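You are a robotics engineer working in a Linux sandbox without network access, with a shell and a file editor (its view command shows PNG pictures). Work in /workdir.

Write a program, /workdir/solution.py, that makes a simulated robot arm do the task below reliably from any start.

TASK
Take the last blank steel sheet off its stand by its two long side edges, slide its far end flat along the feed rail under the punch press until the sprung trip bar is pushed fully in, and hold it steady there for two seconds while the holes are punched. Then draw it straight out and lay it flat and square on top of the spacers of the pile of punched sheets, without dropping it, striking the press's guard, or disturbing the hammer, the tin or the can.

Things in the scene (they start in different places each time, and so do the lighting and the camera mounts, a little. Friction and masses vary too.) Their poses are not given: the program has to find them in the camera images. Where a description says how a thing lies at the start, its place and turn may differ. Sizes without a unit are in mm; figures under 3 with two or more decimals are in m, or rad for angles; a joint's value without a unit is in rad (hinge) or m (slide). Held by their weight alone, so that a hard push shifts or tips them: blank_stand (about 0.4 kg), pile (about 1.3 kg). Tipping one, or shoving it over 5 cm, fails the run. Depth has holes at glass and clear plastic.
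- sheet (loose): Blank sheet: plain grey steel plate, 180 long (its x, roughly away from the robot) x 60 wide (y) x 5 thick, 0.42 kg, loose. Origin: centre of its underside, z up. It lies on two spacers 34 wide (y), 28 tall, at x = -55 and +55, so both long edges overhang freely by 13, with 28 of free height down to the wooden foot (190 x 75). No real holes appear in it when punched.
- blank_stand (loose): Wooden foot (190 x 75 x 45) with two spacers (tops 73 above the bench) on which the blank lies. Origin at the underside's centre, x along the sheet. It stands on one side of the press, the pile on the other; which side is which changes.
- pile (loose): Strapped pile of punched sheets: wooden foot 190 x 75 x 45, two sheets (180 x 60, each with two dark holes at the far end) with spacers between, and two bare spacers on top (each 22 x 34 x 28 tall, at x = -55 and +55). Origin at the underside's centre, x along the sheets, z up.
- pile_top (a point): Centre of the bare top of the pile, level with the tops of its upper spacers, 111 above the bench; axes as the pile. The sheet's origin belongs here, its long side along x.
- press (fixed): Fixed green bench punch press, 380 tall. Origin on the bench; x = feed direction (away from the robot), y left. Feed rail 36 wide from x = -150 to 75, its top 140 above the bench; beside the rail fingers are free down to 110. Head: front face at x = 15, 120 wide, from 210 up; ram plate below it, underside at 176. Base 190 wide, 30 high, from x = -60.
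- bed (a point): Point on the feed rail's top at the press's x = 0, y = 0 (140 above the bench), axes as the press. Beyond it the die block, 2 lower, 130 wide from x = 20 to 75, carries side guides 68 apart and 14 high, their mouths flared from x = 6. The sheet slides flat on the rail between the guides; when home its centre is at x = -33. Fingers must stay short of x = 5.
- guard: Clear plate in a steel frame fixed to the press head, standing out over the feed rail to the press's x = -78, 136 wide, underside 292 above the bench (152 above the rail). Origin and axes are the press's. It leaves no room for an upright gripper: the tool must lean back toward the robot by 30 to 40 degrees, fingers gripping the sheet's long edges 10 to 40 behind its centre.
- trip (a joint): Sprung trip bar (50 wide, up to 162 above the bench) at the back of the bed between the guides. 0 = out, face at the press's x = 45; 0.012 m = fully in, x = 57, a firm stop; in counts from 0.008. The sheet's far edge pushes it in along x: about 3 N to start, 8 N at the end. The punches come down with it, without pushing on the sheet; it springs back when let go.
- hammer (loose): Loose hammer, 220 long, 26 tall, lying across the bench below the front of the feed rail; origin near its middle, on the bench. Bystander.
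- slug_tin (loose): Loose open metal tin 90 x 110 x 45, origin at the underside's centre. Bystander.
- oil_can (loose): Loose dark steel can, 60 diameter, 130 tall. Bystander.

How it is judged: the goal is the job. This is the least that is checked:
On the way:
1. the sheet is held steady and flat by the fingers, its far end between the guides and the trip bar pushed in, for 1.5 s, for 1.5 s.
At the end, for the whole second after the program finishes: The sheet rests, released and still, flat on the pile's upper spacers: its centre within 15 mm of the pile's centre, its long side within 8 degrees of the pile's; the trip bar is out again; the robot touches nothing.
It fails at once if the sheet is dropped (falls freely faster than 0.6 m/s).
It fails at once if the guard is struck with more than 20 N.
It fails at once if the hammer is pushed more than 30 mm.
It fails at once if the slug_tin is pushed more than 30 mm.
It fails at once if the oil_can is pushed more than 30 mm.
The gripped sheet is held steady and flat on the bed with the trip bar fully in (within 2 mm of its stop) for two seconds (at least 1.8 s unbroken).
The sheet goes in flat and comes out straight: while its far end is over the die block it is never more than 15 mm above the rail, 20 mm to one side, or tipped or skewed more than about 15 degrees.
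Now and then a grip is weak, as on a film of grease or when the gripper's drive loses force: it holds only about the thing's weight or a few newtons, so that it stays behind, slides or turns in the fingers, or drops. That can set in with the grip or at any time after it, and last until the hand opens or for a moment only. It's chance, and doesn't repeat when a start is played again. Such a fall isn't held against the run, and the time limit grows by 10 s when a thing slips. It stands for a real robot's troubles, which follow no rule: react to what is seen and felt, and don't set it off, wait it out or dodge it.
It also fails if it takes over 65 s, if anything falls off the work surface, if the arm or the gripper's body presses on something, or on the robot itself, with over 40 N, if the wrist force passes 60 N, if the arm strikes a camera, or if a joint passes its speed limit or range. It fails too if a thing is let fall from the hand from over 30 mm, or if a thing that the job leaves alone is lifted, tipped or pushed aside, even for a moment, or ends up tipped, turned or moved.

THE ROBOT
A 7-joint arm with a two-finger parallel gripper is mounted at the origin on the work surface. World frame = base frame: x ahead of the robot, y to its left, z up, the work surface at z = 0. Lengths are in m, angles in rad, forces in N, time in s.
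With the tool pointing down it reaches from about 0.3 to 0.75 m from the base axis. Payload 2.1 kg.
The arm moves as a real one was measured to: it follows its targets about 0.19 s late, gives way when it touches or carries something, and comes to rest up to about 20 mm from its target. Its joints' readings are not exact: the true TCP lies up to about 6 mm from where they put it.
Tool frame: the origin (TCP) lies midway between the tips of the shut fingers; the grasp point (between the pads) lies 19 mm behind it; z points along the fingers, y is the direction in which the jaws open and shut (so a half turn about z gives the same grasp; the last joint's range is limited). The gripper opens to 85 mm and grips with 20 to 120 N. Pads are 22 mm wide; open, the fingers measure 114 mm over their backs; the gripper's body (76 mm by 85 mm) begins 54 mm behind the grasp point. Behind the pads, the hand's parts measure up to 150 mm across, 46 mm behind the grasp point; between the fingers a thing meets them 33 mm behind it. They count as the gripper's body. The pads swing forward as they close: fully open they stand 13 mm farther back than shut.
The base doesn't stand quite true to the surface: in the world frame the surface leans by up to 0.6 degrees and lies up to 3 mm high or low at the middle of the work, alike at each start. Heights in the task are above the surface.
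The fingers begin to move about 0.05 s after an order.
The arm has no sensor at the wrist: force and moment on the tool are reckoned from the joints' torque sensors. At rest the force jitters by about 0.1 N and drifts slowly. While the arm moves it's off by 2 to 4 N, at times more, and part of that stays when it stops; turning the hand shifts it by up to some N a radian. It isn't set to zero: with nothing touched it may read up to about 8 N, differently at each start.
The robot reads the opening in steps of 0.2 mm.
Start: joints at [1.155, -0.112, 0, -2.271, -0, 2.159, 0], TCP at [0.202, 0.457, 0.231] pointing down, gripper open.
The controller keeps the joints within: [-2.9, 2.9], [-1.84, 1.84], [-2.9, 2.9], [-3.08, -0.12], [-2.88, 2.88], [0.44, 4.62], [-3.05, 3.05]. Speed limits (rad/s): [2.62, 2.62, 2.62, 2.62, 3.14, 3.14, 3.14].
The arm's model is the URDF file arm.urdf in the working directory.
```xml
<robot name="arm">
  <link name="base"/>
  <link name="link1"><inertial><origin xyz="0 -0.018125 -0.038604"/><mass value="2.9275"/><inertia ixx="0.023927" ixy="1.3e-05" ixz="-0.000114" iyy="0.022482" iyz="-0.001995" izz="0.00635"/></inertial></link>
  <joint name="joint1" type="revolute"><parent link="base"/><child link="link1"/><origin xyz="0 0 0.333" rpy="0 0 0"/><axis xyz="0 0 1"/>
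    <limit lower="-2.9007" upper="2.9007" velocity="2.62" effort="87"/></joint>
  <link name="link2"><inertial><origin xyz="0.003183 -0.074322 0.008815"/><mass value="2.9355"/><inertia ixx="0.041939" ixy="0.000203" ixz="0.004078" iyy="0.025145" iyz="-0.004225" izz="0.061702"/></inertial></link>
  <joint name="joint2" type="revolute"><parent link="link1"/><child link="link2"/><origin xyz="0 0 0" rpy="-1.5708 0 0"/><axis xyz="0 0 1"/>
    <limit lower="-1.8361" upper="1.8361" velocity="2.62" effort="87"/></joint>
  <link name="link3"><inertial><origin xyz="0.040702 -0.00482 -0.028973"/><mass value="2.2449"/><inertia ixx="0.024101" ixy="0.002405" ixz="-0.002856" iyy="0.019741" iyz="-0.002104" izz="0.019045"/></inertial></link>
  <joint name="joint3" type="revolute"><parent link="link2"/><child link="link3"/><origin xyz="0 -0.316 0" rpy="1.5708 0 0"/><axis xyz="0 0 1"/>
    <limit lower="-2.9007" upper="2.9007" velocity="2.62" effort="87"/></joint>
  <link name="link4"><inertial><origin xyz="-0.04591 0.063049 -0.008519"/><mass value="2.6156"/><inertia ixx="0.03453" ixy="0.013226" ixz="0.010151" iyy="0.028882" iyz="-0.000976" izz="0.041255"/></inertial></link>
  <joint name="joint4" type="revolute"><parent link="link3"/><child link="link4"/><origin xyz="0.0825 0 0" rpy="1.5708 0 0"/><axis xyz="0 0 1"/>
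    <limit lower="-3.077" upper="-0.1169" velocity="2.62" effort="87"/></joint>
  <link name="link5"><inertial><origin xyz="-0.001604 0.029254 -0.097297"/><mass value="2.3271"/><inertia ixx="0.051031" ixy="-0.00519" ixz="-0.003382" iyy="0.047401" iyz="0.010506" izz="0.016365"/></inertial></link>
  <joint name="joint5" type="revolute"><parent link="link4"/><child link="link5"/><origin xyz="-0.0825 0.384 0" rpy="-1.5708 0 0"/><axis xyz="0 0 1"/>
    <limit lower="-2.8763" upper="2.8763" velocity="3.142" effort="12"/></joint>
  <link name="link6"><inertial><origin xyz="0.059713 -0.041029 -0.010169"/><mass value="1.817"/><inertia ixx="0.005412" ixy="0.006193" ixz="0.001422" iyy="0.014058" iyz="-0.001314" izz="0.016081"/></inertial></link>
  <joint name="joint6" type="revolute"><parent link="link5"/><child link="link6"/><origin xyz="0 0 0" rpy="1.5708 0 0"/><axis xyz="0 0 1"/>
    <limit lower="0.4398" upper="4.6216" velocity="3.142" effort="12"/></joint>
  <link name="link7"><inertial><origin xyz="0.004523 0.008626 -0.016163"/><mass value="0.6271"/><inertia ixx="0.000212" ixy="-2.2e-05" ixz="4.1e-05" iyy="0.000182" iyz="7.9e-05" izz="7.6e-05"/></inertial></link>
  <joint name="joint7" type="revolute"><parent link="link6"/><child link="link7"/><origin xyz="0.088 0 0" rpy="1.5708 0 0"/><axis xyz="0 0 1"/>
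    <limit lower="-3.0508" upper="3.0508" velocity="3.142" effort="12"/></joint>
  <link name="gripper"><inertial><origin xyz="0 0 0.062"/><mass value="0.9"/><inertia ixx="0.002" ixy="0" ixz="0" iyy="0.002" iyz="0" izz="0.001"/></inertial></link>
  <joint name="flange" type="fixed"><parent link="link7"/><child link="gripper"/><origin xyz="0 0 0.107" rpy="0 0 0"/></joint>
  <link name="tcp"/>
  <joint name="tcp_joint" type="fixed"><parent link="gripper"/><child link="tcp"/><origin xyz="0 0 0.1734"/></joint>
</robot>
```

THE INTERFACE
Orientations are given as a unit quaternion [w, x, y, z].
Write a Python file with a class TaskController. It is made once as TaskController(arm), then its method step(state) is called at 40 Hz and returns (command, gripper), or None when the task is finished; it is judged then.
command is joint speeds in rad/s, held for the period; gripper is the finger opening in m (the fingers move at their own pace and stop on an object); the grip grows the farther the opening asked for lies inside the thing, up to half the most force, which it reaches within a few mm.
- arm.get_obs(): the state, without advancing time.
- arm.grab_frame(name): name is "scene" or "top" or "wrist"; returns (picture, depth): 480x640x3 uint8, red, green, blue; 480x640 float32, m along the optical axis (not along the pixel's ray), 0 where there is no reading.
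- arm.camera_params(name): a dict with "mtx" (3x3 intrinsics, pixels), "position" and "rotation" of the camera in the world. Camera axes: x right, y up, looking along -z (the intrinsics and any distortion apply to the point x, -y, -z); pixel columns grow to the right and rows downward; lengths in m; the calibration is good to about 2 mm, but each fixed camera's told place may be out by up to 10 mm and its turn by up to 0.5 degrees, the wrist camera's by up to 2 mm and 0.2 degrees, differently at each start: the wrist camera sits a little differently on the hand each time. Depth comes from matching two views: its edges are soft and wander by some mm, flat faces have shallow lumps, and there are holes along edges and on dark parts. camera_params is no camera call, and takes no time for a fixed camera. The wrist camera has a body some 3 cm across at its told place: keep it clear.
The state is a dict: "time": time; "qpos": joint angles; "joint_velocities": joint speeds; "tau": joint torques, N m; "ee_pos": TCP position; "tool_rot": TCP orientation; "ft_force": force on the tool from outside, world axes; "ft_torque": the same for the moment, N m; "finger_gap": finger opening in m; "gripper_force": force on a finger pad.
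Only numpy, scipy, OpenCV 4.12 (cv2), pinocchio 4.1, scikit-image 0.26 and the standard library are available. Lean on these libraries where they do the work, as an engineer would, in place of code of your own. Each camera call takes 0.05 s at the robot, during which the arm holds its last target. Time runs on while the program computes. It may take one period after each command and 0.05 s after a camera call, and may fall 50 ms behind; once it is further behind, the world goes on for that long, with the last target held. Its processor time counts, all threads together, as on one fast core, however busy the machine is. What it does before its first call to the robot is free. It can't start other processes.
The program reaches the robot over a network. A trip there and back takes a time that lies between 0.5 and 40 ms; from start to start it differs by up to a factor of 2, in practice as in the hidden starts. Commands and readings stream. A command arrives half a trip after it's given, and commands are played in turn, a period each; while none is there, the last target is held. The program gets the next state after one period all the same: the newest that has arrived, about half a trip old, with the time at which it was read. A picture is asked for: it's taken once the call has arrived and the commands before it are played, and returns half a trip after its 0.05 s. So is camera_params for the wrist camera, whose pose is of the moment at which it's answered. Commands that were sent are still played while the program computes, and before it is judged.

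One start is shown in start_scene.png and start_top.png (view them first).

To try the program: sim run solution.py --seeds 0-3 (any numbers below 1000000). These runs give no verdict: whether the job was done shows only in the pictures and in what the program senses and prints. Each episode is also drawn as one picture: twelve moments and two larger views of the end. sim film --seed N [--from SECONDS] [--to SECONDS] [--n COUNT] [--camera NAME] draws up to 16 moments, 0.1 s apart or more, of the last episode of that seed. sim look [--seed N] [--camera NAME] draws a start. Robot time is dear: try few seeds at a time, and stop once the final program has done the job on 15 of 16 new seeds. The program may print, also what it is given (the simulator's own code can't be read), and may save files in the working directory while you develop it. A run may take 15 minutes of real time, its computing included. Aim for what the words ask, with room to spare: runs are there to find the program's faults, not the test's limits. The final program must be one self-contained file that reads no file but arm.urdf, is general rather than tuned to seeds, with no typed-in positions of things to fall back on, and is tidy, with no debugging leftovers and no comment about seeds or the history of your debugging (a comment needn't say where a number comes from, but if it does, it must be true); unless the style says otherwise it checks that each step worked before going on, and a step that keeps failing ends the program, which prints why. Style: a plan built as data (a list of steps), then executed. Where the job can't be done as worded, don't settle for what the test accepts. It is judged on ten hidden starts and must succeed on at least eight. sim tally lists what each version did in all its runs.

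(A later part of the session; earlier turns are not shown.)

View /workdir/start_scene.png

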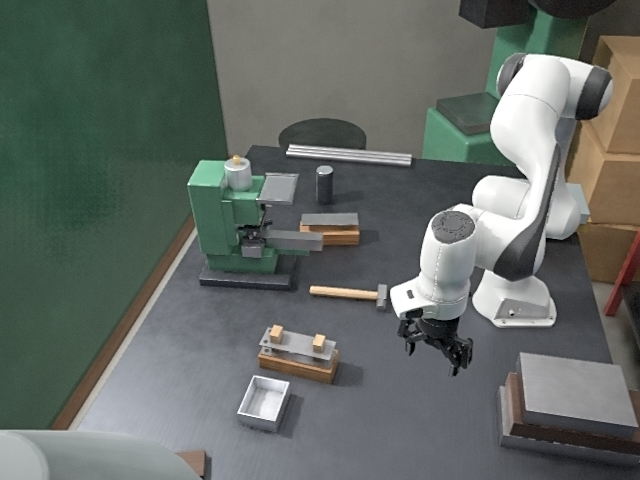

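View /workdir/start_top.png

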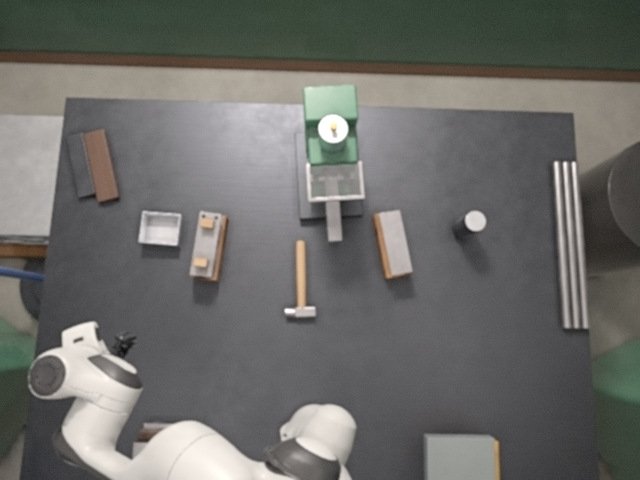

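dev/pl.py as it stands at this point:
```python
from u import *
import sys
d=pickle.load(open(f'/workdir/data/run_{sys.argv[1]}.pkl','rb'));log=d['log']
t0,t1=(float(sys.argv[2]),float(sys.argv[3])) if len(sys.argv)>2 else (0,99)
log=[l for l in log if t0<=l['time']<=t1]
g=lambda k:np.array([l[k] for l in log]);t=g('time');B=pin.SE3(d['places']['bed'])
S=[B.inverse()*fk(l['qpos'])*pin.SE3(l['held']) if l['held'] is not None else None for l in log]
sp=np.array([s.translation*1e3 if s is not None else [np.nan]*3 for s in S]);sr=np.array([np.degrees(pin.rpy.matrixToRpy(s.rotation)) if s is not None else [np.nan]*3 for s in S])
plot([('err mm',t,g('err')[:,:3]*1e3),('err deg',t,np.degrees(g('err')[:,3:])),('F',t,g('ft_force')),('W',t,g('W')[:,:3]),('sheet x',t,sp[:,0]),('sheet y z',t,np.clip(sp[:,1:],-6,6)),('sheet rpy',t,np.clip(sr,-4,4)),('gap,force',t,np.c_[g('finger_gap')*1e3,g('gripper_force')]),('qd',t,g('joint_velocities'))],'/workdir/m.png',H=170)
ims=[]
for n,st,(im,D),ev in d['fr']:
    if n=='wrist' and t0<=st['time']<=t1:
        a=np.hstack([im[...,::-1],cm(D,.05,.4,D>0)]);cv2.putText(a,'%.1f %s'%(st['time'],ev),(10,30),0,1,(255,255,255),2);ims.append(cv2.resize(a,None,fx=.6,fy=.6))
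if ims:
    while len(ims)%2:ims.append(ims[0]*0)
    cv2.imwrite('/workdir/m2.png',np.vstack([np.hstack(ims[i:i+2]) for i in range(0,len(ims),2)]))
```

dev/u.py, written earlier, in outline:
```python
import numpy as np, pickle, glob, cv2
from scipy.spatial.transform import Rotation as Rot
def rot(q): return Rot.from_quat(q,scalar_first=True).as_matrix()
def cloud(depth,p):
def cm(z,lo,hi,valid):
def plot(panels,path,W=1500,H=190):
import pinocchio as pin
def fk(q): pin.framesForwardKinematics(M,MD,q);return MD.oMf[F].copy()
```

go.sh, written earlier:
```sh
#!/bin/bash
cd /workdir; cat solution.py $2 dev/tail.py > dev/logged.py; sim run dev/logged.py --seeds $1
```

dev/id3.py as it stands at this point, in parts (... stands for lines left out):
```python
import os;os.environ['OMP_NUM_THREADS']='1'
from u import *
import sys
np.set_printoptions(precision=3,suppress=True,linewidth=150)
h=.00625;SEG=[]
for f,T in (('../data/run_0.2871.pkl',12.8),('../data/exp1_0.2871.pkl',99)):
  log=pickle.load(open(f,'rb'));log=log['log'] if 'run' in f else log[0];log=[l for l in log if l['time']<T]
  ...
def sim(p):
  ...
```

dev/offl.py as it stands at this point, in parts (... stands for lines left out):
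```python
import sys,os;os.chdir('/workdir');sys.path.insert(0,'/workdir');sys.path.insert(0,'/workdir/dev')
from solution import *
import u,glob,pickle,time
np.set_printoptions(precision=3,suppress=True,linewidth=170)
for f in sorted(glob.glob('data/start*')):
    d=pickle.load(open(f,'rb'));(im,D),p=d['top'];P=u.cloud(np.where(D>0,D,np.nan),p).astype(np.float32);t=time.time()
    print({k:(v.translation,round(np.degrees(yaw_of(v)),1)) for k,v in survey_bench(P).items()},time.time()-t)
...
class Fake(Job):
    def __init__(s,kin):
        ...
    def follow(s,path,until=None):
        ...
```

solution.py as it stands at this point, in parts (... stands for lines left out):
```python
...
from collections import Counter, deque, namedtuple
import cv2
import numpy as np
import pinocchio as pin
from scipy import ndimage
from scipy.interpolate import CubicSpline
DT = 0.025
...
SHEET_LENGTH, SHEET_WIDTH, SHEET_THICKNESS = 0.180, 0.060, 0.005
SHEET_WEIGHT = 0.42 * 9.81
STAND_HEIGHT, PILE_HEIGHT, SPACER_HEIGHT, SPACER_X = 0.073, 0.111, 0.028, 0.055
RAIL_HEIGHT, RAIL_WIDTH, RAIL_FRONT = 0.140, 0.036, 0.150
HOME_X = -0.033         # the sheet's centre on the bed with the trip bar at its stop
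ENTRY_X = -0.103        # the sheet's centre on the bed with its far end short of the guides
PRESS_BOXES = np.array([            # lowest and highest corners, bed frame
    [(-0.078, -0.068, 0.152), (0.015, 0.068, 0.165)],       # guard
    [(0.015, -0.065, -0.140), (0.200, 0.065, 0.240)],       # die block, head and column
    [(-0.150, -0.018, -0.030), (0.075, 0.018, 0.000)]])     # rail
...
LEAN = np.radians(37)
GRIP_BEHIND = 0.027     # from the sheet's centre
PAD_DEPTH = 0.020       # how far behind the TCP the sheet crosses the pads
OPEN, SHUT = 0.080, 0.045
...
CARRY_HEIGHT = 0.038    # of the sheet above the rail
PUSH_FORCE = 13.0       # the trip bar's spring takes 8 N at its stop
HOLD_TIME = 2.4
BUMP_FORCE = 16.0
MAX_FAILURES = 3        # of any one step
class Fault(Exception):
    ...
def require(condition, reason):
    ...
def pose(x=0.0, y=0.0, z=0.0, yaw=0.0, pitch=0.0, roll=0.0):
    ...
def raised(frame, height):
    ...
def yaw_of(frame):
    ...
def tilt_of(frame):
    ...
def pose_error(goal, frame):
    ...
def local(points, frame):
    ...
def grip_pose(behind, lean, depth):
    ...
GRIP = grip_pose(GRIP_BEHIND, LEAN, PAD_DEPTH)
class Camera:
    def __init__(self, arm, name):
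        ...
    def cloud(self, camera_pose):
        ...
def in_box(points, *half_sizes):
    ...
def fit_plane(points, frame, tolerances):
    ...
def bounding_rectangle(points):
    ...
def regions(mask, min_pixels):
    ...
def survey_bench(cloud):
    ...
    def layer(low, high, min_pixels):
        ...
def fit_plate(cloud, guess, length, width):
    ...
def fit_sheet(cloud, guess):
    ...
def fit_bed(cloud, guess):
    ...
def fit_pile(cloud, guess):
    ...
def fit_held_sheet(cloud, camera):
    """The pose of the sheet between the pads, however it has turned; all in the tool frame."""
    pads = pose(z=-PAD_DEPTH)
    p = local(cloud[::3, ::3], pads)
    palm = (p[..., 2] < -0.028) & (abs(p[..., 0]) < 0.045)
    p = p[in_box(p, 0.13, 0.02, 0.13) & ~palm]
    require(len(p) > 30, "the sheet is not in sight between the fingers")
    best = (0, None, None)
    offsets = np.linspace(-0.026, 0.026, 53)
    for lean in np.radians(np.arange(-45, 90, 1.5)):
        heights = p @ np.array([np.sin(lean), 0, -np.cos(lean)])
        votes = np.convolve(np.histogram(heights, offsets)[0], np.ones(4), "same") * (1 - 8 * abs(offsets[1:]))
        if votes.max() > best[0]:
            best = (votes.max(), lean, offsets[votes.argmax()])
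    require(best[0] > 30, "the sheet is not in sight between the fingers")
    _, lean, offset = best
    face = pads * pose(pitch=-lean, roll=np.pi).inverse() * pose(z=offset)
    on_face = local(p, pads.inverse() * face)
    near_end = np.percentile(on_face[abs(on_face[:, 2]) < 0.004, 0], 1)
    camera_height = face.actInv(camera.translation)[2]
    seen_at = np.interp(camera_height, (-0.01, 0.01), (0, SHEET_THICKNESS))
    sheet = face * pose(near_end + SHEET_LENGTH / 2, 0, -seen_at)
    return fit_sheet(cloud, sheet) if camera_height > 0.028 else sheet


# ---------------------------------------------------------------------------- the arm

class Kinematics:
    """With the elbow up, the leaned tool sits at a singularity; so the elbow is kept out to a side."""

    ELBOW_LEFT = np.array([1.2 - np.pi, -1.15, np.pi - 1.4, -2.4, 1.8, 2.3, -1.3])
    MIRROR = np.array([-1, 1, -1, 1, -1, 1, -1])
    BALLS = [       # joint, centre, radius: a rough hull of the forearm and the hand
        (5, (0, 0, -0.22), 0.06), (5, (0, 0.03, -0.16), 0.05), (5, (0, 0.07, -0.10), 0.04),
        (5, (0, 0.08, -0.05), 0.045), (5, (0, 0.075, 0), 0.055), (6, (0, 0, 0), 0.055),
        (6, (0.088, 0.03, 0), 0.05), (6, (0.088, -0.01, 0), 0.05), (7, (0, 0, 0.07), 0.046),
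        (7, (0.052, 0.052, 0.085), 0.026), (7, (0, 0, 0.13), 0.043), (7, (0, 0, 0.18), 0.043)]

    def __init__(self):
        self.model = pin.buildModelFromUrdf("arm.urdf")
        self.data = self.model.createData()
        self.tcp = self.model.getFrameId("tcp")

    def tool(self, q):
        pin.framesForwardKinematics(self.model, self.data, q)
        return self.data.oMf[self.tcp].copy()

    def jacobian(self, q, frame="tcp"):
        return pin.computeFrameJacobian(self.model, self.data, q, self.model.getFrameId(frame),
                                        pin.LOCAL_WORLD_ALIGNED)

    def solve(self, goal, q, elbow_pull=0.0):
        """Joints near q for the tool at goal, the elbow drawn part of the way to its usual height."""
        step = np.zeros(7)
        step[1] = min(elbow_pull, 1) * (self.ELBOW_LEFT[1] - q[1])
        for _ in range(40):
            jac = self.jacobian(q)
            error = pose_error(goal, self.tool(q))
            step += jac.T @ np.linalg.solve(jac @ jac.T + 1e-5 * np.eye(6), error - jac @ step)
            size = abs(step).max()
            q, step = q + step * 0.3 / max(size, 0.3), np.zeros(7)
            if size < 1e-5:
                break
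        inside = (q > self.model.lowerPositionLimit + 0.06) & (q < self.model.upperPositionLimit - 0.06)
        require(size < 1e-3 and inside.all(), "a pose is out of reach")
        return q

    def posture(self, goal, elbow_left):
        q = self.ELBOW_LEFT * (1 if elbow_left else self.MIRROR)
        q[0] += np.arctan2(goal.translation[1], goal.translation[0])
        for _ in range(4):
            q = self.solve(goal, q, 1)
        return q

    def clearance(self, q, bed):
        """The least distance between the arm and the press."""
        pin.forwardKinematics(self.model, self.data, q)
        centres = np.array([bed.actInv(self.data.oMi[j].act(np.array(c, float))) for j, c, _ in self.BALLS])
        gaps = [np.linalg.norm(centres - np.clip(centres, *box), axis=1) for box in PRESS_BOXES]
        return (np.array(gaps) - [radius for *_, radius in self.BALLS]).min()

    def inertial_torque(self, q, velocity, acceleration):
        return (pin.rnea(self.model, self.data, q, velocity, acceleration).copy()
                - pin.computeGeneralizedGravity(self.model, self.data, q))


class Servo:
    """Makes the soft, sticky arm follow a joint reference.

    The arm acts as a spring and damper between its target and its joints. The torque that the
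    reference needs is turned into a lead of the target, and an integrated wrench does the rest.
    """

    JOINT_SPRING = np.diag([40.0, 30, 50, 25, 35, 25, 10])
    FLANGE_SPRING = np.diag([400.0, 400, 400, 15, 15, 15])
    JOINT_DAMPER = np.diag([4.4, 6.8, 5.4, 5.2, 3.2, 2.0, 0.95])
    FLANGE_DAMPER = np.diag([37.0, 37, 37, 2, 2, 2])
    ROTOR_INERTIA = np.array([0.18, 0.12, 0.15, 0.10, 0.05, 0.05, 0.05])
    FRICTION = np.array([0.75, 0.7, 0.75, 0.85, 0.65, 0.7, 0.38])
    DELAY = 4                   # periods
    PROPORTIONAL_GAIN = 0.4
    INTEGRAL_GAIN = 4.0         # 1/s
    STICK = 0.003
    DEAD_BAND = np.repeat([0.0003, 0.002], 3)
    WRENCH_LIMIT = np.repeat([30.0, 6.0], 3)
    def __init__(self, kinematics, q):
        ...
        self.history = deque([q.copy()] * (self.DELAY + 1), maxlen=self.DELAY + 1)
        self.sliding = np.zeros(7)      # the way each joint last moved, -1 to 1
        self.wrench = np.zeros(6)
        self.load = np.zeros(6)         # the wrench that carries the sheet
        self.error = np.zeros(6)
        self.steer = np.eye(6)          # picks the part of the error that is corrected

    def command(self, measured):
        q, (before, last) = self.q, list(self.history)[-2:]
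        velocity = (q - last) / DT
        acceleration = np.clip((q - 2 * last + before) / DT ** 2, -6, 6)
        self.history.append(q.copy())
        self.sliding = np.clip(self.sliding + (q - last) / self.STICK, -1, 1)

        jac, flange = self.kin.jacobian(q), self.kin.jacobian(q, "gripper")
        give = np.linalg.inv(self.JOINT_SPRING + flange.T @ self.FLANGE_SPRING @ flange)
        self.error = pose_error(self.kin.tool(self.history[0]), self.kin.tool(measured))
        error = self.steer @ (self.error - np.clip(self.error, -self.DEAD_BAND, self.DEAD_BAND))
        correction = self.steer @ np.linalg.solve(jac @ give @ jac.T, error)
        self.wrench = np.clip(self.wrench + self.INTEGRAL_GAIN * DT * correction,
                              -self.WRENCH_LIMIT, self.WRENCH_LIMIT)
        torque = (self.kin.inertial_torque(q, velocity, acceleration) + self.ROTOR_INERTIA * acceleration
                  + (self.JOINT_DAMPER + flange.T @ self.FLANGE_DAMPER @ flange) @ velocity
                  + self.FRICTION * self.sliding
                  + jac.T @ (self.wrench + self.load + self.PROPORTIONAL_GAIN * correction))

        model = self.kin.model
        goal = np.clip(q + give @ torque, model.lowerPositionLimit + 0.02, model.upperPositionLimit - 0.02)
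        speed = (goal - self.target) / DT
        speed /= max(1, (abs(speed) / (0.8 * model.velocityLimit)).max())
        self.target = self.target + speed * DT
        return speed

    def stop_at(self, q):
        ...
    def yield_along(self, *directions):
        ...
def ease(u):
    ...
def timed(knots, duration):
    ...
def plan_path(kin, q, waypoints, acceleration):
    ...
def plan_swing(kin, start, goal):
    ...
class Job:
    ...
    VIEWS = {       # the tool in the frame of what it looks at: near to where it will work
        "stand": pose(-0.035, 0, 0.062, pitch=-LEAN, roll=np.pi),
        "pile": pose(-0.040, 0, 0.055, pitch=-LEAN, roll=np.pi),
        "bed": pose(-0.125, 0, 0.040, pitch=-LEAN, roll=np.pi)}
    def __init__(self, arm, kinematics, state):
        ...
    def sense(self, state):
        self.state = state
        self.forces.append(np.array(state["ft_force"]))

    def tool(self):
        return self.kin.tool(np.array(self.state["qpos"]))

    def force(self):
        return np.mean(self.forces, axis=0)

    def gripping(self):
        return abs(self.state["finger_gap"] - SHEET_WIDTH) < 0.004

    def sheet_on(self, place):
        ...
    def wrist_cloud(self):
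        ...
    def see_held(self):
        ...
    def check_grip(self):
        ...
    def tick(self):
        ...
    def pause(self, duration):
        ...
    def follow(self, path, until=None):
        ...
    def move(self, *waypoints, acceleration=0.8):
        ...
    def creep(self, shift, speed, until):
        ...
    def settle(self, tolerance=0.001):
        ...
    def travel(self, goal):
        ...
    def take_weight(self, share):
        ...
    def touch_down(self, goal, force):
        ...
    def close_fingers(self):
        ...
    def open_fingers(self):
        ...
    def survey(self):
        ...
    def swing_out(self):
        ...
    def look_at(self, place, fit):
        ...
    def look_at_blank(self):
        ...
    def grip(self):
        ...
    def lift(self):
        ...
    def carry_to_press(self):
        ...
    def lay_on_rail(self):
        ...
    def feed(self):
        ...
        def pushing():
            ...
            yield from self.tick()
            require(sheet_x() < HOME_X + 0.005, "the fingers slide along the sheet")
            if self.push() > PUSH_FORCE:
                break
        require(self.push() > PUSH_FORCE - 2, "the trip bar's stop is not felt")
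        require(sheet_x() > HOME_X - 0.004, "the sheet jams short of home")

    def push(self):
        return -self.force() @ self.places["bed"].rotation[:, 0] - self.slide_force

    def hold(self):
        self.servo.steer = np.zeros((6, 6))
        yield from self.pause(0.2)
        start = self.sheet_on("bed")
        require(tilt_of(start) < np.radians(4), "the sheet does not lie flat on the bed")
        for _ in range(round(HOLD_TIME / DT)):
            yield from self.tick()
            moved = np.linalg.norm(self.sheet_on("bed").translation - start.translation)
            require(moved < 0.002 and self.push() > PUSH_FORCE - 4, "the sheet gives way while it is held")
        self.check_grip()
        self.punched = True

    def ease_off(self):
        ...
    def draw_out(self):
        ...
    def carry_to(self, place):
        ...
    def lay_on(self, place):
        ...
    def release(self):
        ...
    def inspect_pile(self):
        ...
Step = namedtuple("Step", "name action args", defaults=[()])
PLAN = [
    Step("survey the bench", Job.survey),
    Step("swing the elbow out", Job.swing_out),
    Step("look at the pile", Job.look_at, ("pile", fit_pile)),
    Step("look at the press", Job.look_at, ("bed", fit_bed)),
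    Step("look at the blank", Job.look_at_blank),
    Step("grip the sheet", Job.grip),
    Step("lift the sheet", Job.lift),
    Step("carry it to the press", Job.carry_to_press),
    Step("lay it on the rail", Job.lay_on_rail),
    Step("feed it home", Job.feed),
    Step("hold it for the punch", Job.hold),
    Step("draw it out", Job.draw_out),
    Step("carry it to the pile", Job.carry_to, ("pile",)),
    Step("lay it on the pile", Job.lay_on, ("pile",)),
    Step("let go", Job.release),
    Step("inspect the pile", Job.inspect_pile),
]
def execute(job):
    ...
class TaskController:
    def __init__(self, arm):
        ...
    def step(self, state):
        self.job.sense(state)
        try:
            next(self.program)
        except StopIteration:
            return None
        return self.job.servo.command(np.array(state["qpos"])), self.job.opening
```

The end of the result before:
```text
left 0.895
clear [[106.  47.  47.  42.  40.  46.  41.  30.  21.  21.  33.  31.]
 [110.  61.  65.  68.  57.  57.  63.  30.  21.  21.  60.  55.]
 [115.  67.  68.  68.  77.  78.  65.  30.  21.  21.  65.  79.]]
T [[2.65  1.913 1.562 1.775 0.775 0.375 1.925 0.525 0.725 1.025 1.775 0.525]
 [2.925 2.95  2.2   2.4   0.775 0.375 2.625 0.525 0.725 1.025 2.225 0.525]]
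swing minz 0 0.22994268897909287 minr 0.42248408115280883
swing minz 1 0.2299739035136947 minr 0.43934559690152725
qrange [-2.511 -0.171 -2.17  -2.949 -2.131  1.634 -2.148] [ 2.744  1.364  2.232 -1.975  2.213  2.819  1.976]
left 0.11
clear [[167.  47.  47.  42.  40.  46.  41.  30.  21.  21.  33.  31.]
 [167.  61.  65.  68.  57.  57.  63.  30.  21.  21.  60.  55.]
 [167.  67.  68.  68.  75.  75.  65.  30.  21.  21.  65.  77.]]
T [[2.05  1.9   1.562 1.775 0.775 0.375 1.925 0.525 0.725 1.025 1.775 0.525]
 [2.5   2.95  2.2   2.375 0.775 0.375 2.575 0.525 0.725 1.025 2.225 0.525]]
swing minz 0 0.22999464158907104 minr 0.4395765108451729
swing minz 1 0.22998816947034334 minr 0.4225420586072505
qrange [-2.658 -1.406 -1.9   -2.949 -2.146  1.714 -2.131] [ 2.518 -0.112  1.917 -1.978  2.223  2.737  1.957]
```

```bash
cd /workdir; cat > dev/tune.py <<'E'
import sys,os;os.environ['OMP_NUM_THREADS']='1';os.chdir('/workdir');sys.path.insert(0,'/workdir');sys.path.insert(0,'/workdir/dev')
from solution import *
import pickle,u
from multiprocessing import Pool
np.set_printoptions(precision=1,suppress=True,linewidth=190)
P=pickle.load(open('dev/plant.pkl','rb'));h=.00625
class Plant:
    def __init__(s,rng):
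        s.k=Kinematics();s.q=np.array([1.155,-.112,0,-2.271,0,2.159,0]);s.v=np.zeros(7);s.x=s.q.copy();s.tg=s.q.copy();s.fr=np.zeros(7)
        n=int(rng.uniform(.04,.085)/h);s.buf=deque([s.q.copy()]*n,maxlen=n);s.fs=rng.uniform(.75,1.3,7);s.gs=rng.uniform(0,.035);s.load=0;s.t=0
    def step(s,c):
        m,d=s.k.model,s.k.data;J=s.k.jacobian(s.q,'gripper');Jt=s.k.jacobian(s.q)
        K=np.diag(P['Kq'])+J.T*np.repeat(P['Kx'],3)@J;D=np.diag(P['Dq'])+J.T*np.repeat(P['Dx'],3)@J
        G=pin.computeGeneralizedGravity(m,d,s.q).copy();C=pin.rnea(m,d,s.q,s.v,0*s.v)-G;M=pin.crba(m,d,s.q);M=np.triu(M)+np.triu(M,1).T+np.diag(P['arm']);Ai=np.linalg.inv(M+h*D)
        F=h*s.fs*(P['f']+np.r_[0,P['fl'][:3],0,0,0]*abs(G))
        for _ in range(4):
            s.tg=s.tg+c*h;s.buf.append(s.tg);s.x+=(1-np.exp(-h/.025))*(s.buf[0]-s.x)
            v=Ai@(M@s.v+h*(K@(s.x-s.q)-C-s.gs*G-Jt[2]*s.load)-s.fr)
            for _ in range(2):
                for i in range(7):
                    n=min(max(s.fr[i]+v[i]/Ai[i,i],-F[i]),F[i]);v-=Ai[:,i]*(n-s.fr[i]);s.fr[i]=n
            s.v=v;s.q=s.q+h*v
        s.t+=DT
    def state(s): return dict(qpos=s.q,joint_velocities=s.v,ft_force=np.zeros(3),finger_gap=.06,time=s.t)
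class Arm:
    def camera_params(s,n): return dict(mtx=np.eye(3),rotation=[1.,0,0,0],position=np.zeros(3))
def trial(a):
    seed,par=a
    for k,v in par.items(): setattr(Servo,k,v)
    rng=np.random.default_rng(seed);pl=Plant(rng);j=Job(Arm(),Kinematics(),pl.state());sg=rng.choice([-1,1])
    j.places=Pl=dict(bed=pose(rng.uniform(.56,.68),rng.uniform(-.07,.07),.14,rng.uniform(-.16,.16)),stand=pose(rng.uniform(.48,.64),sg*rng.uniform(.22,.33),.073,rng.uniform(-.25,.25)),pile=pose(rng.uniform(.48,.64),-sg*rng.uniform(.22,.33),.111,rng.uniform(-.25,.25)))
    def lift():
        j.held=GRIP.inverse();j.take_weight(1);pl.load=4.1;yield from j.move(Pl['stand']*pose(z=.018)*GRIP,acceleration=.4)
    seq=[(j.swing_out(),0)]+[(j.travel(Pl[k]*j.VIEWS[k]),.003) for k in('pile','bed','stand')]+[(j.move(Pl['stand']*GRIP,acceleration=.4),.001),(lift(),.003),(j.travel(Pl['bed']*pose(ENTRY_X,0,CARRY_HEIGHT)*GRIP),.003),(j.move(Pl['bed']*pose(ENTRY_X,0,.005)*GRIP,acceleration=.4),.001),(j.creep(Pl['bed'].rotation[:,0]*.07,.035,None),0),(j.move(Pl['bed']*pose(ENTRY_X)*GRIP,acceleration=.25),.003),(j.travel(Pl['pile']*pose(z=.035)*GRIP),.003),(j.move(Pl['pile']*GRIP,acceleration=.4),.0015)]
    out=[];E=[]
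    def play(g):
        for _ in g: pl.step(j.servo.command(pl.q));j.sense(pl.state());E.append(j.servo.error)
    for g,tol in seq:
        n=len(E);play(g);t=pl.t
        try:
            if tol: play(j.settle(tol))
        except Fault: pass
        out.append((np.linalg.norm(np.array(E[n:])[:,:3],axis=1).max()*1e3,(pl.t-t)*10,np.linalg.norm(E[-1][:3])*1e3))
    return np.array(out),np.array(E)
if __name__=='__main__':
  base={k:getattr(Servo,k) for k in('PROPORTIONAL_GAIN','INTEGRAL_GAIN','FRICTION','STICK','DELAY')};f=Servo.FRICTION
  with Pool(4) as p:
    for par in eval(sys.argv[1]):
        R=p.map(trial,[(s,{**base,**par}) for s in range(12)]);o=np.array([r[0] for r in R]);print(par)
        print('  maxerr',o[...,0].mean(0),o[...,0].max().round(1),'\n  settle',o[...,1].mean(0),'sum %.1f'%(o[...,1].sum(1).mean()/10),'final max',o[...,2][:,[4,7,11]].max(0))
  E=R[0][1];u.plot([('mm',np.arange(len(E))*DT,E[:,:3]*1e3),('deg',np.arange(len(E))*DT,np.degrees(E[:,3:]))],'m.png',H=300)
E
time python3 dev/tune.py "[{},dict(PROPORTIONAL_GAIN=1.0),dict(PROPORTIONAL_GAIN=1.0,INTEGRAL_GAIN=6),dict(PROPORTIONAL_GAIN=.7,INTEGRAL_GAIN=3),dict(PROPORTIONAL_GAIN=1.5,INTEGRAL_GAIN=6),dict(PROPORTIONAL_GAIN=1.0,STICK=.001),dict(PROPORTIONAL_GAIN=1.0,FRICTION=f*1.15),dict(PROPORTIONAL_GAIN=1.0,FRICTION=f*.8),dict(PROPORTIONAL_GAIN=1.0,DELAY=3)]"
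```

```text
{}
  maxerr [6.8 5.4 5.9 5.5 4.9 7.3 9.8 4.5 6.  3.9 5.4 3.6] 16.2 
  settle [ 0.   2.6  3.1  5.2  8.3  9.1  4.5 14.5  0.   1.8  4.1  6.6] sum 6.0 final max [2.4 2.8 2. ]
{'PROPORTIONAL_GAIN': 1.0}
  maxerr [7.8 6.2 5.9 6.4 4.8 6.7 9.  5.6 6.2 4.3 6.3 4.5] 15.3 
  settle [ 0.   3.4  3.5  5.3  3.8  7.4  6.  13.2  0.   2.2  6.4  6.7] sum 5.8 final max [1.6 1.7 1.7]
{'PROPORTIONAL_GAIN': 1.0, 'INTEGRAL_GAIN': 6}
  maxerr [13.3 14.4 19.6 30.4 38.3 42.  48.2 29.2 26.1 29.5 32.7 36.6] 262.3 
  settle [ 0.   9.6  8.6  8.8 10.7  9.6 11.1 12.3  0.   6.4  9.3 10. ] sum 9.6 final max [146.3 143.1 172.8]
{'PROPORTIONAL_GAIN': 0.7, 'INTEGRAL_GAIN': 3}
  maxerr [6.7 5.1 5.4 5.1 4.  6.2 7.  4.  4.4 3.7 5.1 3.1] 12.5 
  settle [ 0.   2.1  2.6  4.2  2.4  5.5  3.2 14.6  0.   1.   2.8  3.7] sum 4.2 final max [1.  1.9 1.6]
{'PROPORTIONAL_GAIN': 1.5, 'INTEGRAL_GAIN': 6}
  maxerr [ 36.3 109.5 136.9 161.  209.9 194.  195.4 131.6 119.6 130.9 152.2 164.4] 356.9 
  settle [ 0.  15.  13.3 13.2 15.7 13.9 13.8 15.   0.  12.9 13.4 13. ] sum 13.9 final max [287.2 154.5 278.6]
{'PROPORTIONAL_GAIN': 1.0, 'STICK': 0.001}
  maxerr [7.7 5.3 5.1 6.2 4.4 5.8 7.5 4.5 4.4 3.5 5.4 3.6] 14.9 
  settle [ 0.   2.5  3.7  4.9  4.1  4.4  5.1 10.   0.   1.7  4.5  6.4] sum 4.7 final max [1.6 1.2 2. ]
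{'PROPORTIONAL_GAIN': 1.0, 'FRICTION': array([0.9, 0.8, 0.9, 1. , 0.7, 0.8, 0.4])}
  maxerr [ 7.9  6.4  6.1  6.5  5.1  6.9 10.6  6.5  6.3  4.8  6.6  4.7] 17.5 
  settle [ 0.   2.5  3.7  5.9  7.2 10.9  5.6 13.7  0.   2.7  6.4  7.2] sum 6.6 final max [1.5 1.8 1.9]
{'PROPORTIONAL_GAIN': 1.0, 'FRICTION': array([0.6, 0.6, 0.6, 0.7, 0.5, 0.6, 0.3])}
  maxerr [7.7 6.  5.9 6.4 4.9 6.8 7.8 4.6 5.4 3.9 6.1 3.7] 13.9 
  settle [ 0.   2.6  3.4  5.4  5.3  4.9  5.2 14.4  0.   2.1  5.   6.4] sum 5.5 final max [1.6 1.5 1.9]
{'PROPORTIONAL_GAIN': 1.0, 'DELAY': 3}
  maxerr [ 8.6  7.8  7.8  8.6  8.3  7.8 12.2  6.7  6.3  4.4  8.2  7.3] 20.9 
  settle [ 0.   4.9  5.3  8.7 10.4  9.3  7.  13.6  0.   2.9  9.6  7.9] sum 8.0 final max [2.  1.9 2.4]

real	0m28.992s
user	1m38.846s
sys	0m1.731s
```

```bash
cd /workdir; python3 - <<'E'
s=open('solution.py').read()
s=s.replace('''    PROPORTIONAL_GAIN = 0.4
    INTEGRAL_GAIN = 4.0         # 1/s
''','''    PROPORTIONAL_GAIN = 0.7
    INTEGRAL_GAIN = 3.0         # 1/s
    DERIVATIVE_GAIN = 0.05      # s
''').replace("STICK = 0.003","STICK = 0.001")
a=s.index("        self.error = pose_error(self.kin.tool(self.history[0])");b=s.index("        torque = (self.kin.inertial")
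s=s[:a]+'''        stiffness = self.steer @ np.linalg.solve(jac @ give @ jac.T, self.steer)
        self.error = pose_error(self.kin.tool(self.history[0]), self.kin.tool(measured))
        error = self.error - np.clip(self.error, -self.DEAD_BAND, self.DEAD_BAND)
        error_rate = jac @ ((self.history[1] - self.history[0]) / DT - measured_velocity)
        self.wrench = np.clip(self.wrench + self.INTEGRAL_GAIN * DT * stiffness @ error,
                              -self.WRENCH_LIMIT, self.WRENCH_LIMIT)
        correction = stiffness @ (self.PROPORTIONAL_GAIN * error + self.DERIVATIVE_GAIN * error_rate)
'''+s[b:]
s=s.replace("self.PROPORTIONAL_GAIN * correction))","correction))").replace("def command(self, measured):","def command(self, measured, measured_velocity):")
s=s.replace('command(np.array(state["qpos"]))','command(np.array(state["qpos"]), state["joint_velocities"])')
open('solution.py','w').write(s)
E
sed -i "s/j.servo.command(pl.q)/j.servo.command(pl.q,pl.v+rng.normal(0,.0007,7))/; s/'STICK','DELAY'/'STICK','DELAY','DERIVATIVE_GAIN'/" dev/tune.py
python3 dev/tune.py "[dict(DERIVATIVE_GAIN=0),{},dict(DERIVATIVE_GAIN=.03),dict(DERIVATIVE_GAIN=.08),dict(PROPORTIONAL_GAIN=1.0,INTEGRAL_GAIN=4),dict(PROPORTIONAL_GAIN=1.0,INTEGRAL_GAIN=4,DERIVATIVE_GAIN=.08),dict(PROPORTIONAL_GAIN=1.3,INTEGRAL_GAIN=5,DERIVATIVE_GAIN=.08),dict(STICK=.0004),dict(DELAY=5),dict(INTEGRAL_GAIN=4)]"
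```

```text
{'DERIVATIVE_GAIN': 0}
  maxerr [6.6 4.7 4.8 4.9 3.8 5.4 6.3 3.3 2.5 3.  4.8 3. ] 12.1 
  settle [0.  2.  2.4 4.5 2.6 4.2 3.5 8.4 0.  1.  3.  4. ] sum 3.6 final max [1.  1.6 1.5]
{}
  maxerr [5.9 4.7 4.2 4.5 2.2 4.7 4.6 2.6 1.3 2.7 4.5 2.1] 8.0 
  settle [0.  1.3 1.9 1.4 1.6 1.7 2.1 1.4 0.  1.  1.3 1.2] sum 1.5 final max [1.  1.  1.3]
{'DERIVATIVE_GAIN': 0.03}
  maxerr [6.1 4.7 4.4 4.5 3.  4.9 4.9 2.6 1.3 2.9 4.6 2.4] 8.4 
  settle [0.  1.3 2.1 3.1 2.  2.  2.4 1.8 0.  1.  2.1 1.8] sum 2.0 final max [1.  1.  1.5]
{'DERIVATIVE_GAIN': 0.08}
  maxerr [5.7 4.7 4.  4.4 1.9 4.3 4.4 2.5 1.3 2.6 4.4 2. ] 8.0 
  settle [0.  1.4 1.9 1.5 1.6 1.3 2.1 1.5 0.  1.  1.3 1. ] sum 1.5 final max [1.  1.  1.2]
{'PROPORTIONAL_GAIN': 1.0, 'INTEGRAL_GAIN': 4}
  maxerr [6.  4.3 4.2 4.2 2.8 5.  4.6 2.5 1.5 2.8 4.4 2.3] 8.1 
  settle [0.  1.5 1.9 2.9 1.9 1.7 2.  2.5 0.  1.  2.4 1.9] sum 2.0 final max [1.  1.4 1.5]
{'PROPORTIONAL_GAIN': 1.0, 'INTEGRAL_GAIN': 4, 'DERIVATIVE_GAIN': 0.08}
  maxerr [5.8 4.2 4.  4.2 2.4 4.6 4.4 2.4 1.4 2.6 4.3 2.1] 8.1 
  settle [0.  1.4 1.8 1.9 1.8 1.3 2.1 2.5 0.  1.  1.6 1.2] sum 1.7 final max [1.  1.1 1.4]
{'PROPORTIONAL_GAIN': 1.3, 'INTEGRAL_GAIN': 5, 'DERIVATIVE_GAIN': 0.08}
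  maxerr [6.  4.  4.1 4.  2.4 4.9 4.7 2.5 1.5 2.7 4.4 2.1] 8.9 
  settle [0.  2.2 1.9 2.4 3.9 1.9 2.1 3.2 0.  1.  2.2 1.4] sum 2.2 final max [1.  1.2 1.2]
{'STICK': 0.0004}
  maxerr [5.9 4.6 4.  4.4 2.2 4.4 4.6 2.4 1.3 2.5 4.4 2.2] 8.0 
  settle [0.  1.3 1.9 1.4 1.6 1.5 2.3 1.4 0.  1.  1.4 1.2] sum 1.5 final max [1.  1.  1.3]
{'DELAY': 5}
  maxerr [6.5 6.  7.2 7.  2.6 4.9 7.4 3.4 1.3 3.3 7.2 2.3] 10.8 
  settle [0.  3.1 4.1 3.  3.8 1.9 3.7 3.4 0.  1.2 2.7 2. ] sum 2.9 final max [1.  1.  1.5]
{'INTEGRAL_GAIN': 4}
  maxerr [5.9 4.5 4.3 4.4 3.  4.8 4.8 2.4 1.3 2.8 4.4 2.2] 8.1 
  settle [0.  1.5 1.9 2.9 1.6 1.9 2.6 1.6 0.  1.  2.5 1.6] sum 1.9 final max [1.  1.  1.4]
```

```bash
cd /workdir; python3 - <<'E'
s=open('solution.py').read()
s=s.replace("DERIVATIVE_GAIN = 0.05 ","DERIVATIVE_GAIN = 0.06 ")
s=s.replace("maxlen=4)","maxlen=12)").replace('''    def force(self):
        return np.mean(self.forces, axis=0)''','''    def force(self, periods=4):
        return np.mean(list(self.forces)[-periods:], axis=0)''')
s=s.replace('''    def push(self):
        return -self.force() @''','''    def push(self, periods=4):
        return -self.force(periods) @''').replace("moved < 0.002 and self.push() >","moved < 0.002 and self.push(12) >")
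open('solution.py','w').write(s)
E
dev/go.sh 2; cd dev; python3 pl.py 0.2871
```

View /workdir/m.png

View /workdir/m2.png

```text
seed 2: ran (21.12 s, 0.18 s of it while the program computed)
  peaks (forces smoothed over 0.04 s; joint_speed as a share of its limit): {'wrist_N': 30.73, 'joint_speed': 0.54}
  printed:
    tag 0.2871
    19.6 s, hold it for the punch: the face in sight has the wrong outline
    0.0 survey the bench | 0.1 swing the elbow out | 2.4 look at the pile | 4.7 look at the press | 6.5 look at the blank | 8.3 grip the sheet | 10.0 lift the sheet | 10.8 carry it to the press | 12.7 lay it on the rail | 14.2 feed it home | 17.0 hold it for the punch
seed 2 drawn, picture: /workdir/pics/film_8_2.png
1 run
```

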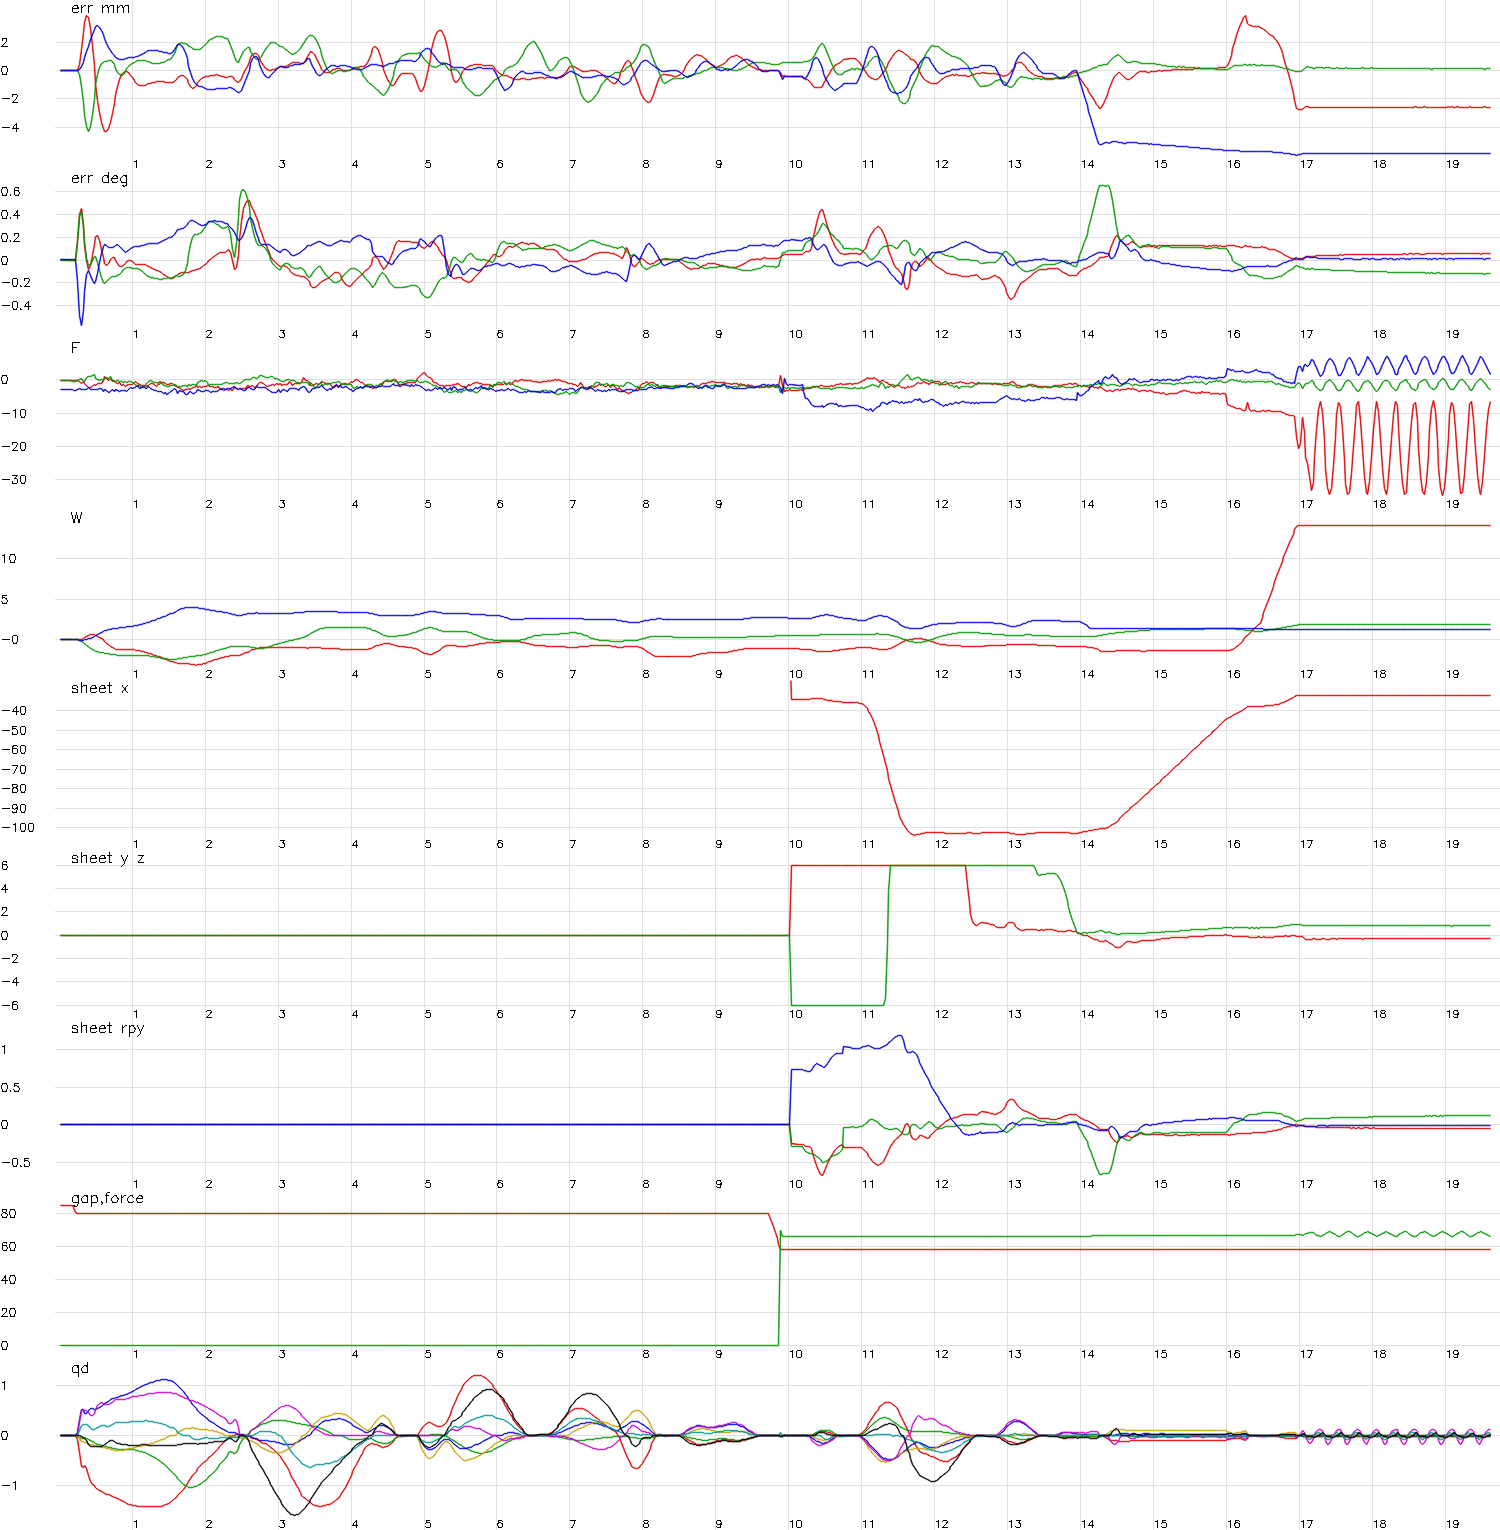

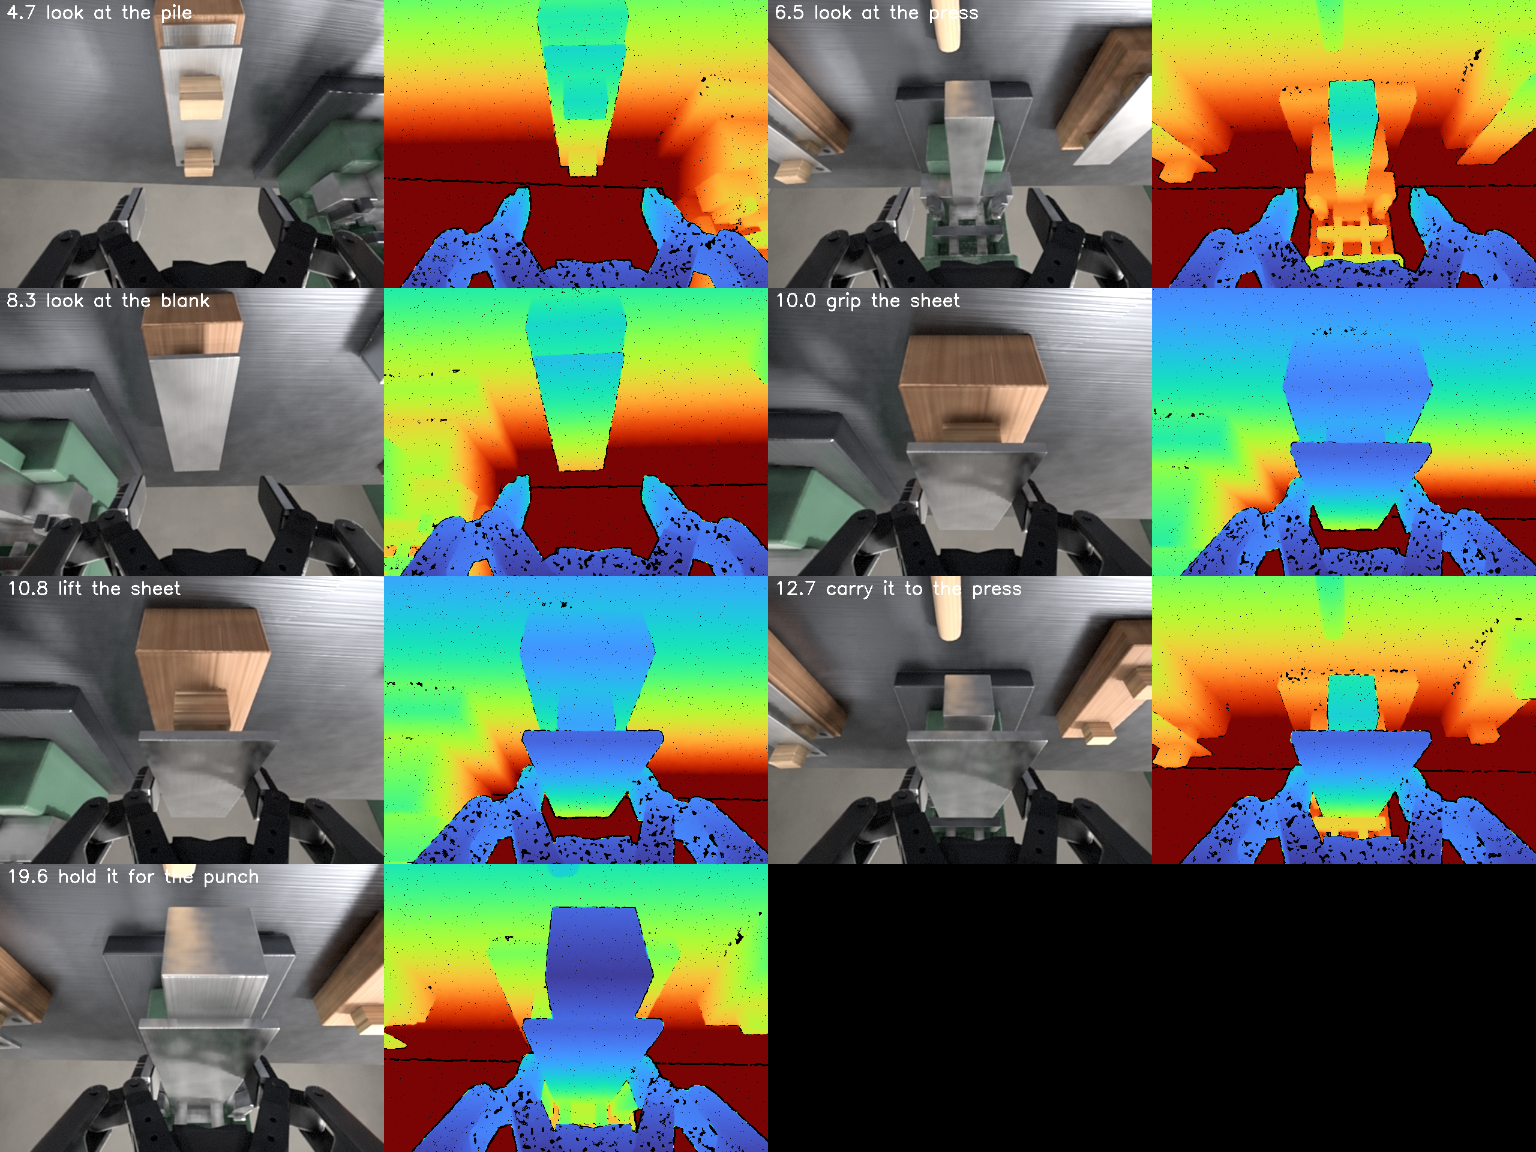

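```bash
cd /workdir/dev; cat > v5.py <<'E'
from u import *
import sys
d=pickle.load(open(f'/workdir/data/run_{sys.argv[1]}.pkl','rb'));log=[l for l in d['log'] if float(sys.argv[2])<l['time']<float(sys.argv[3])]
g=lambda k:np.array([l[k] for l in log]);t=g('time');c=lambda k:g(k)-g(k)[-1]
plot([('tgt',t,c('tgt')),('q',t,c('qpos')),('qd',t,g('joint_velocities')),('tau',t,c('tau')),('F',t,g('ft_force')),('M',t,g('ft_torque')),('ee',t,c('ee_pos')*1e3)],'../m.png')
E
python3 v5.py 0.2871 16.6 19
```

View /workdir/m.png

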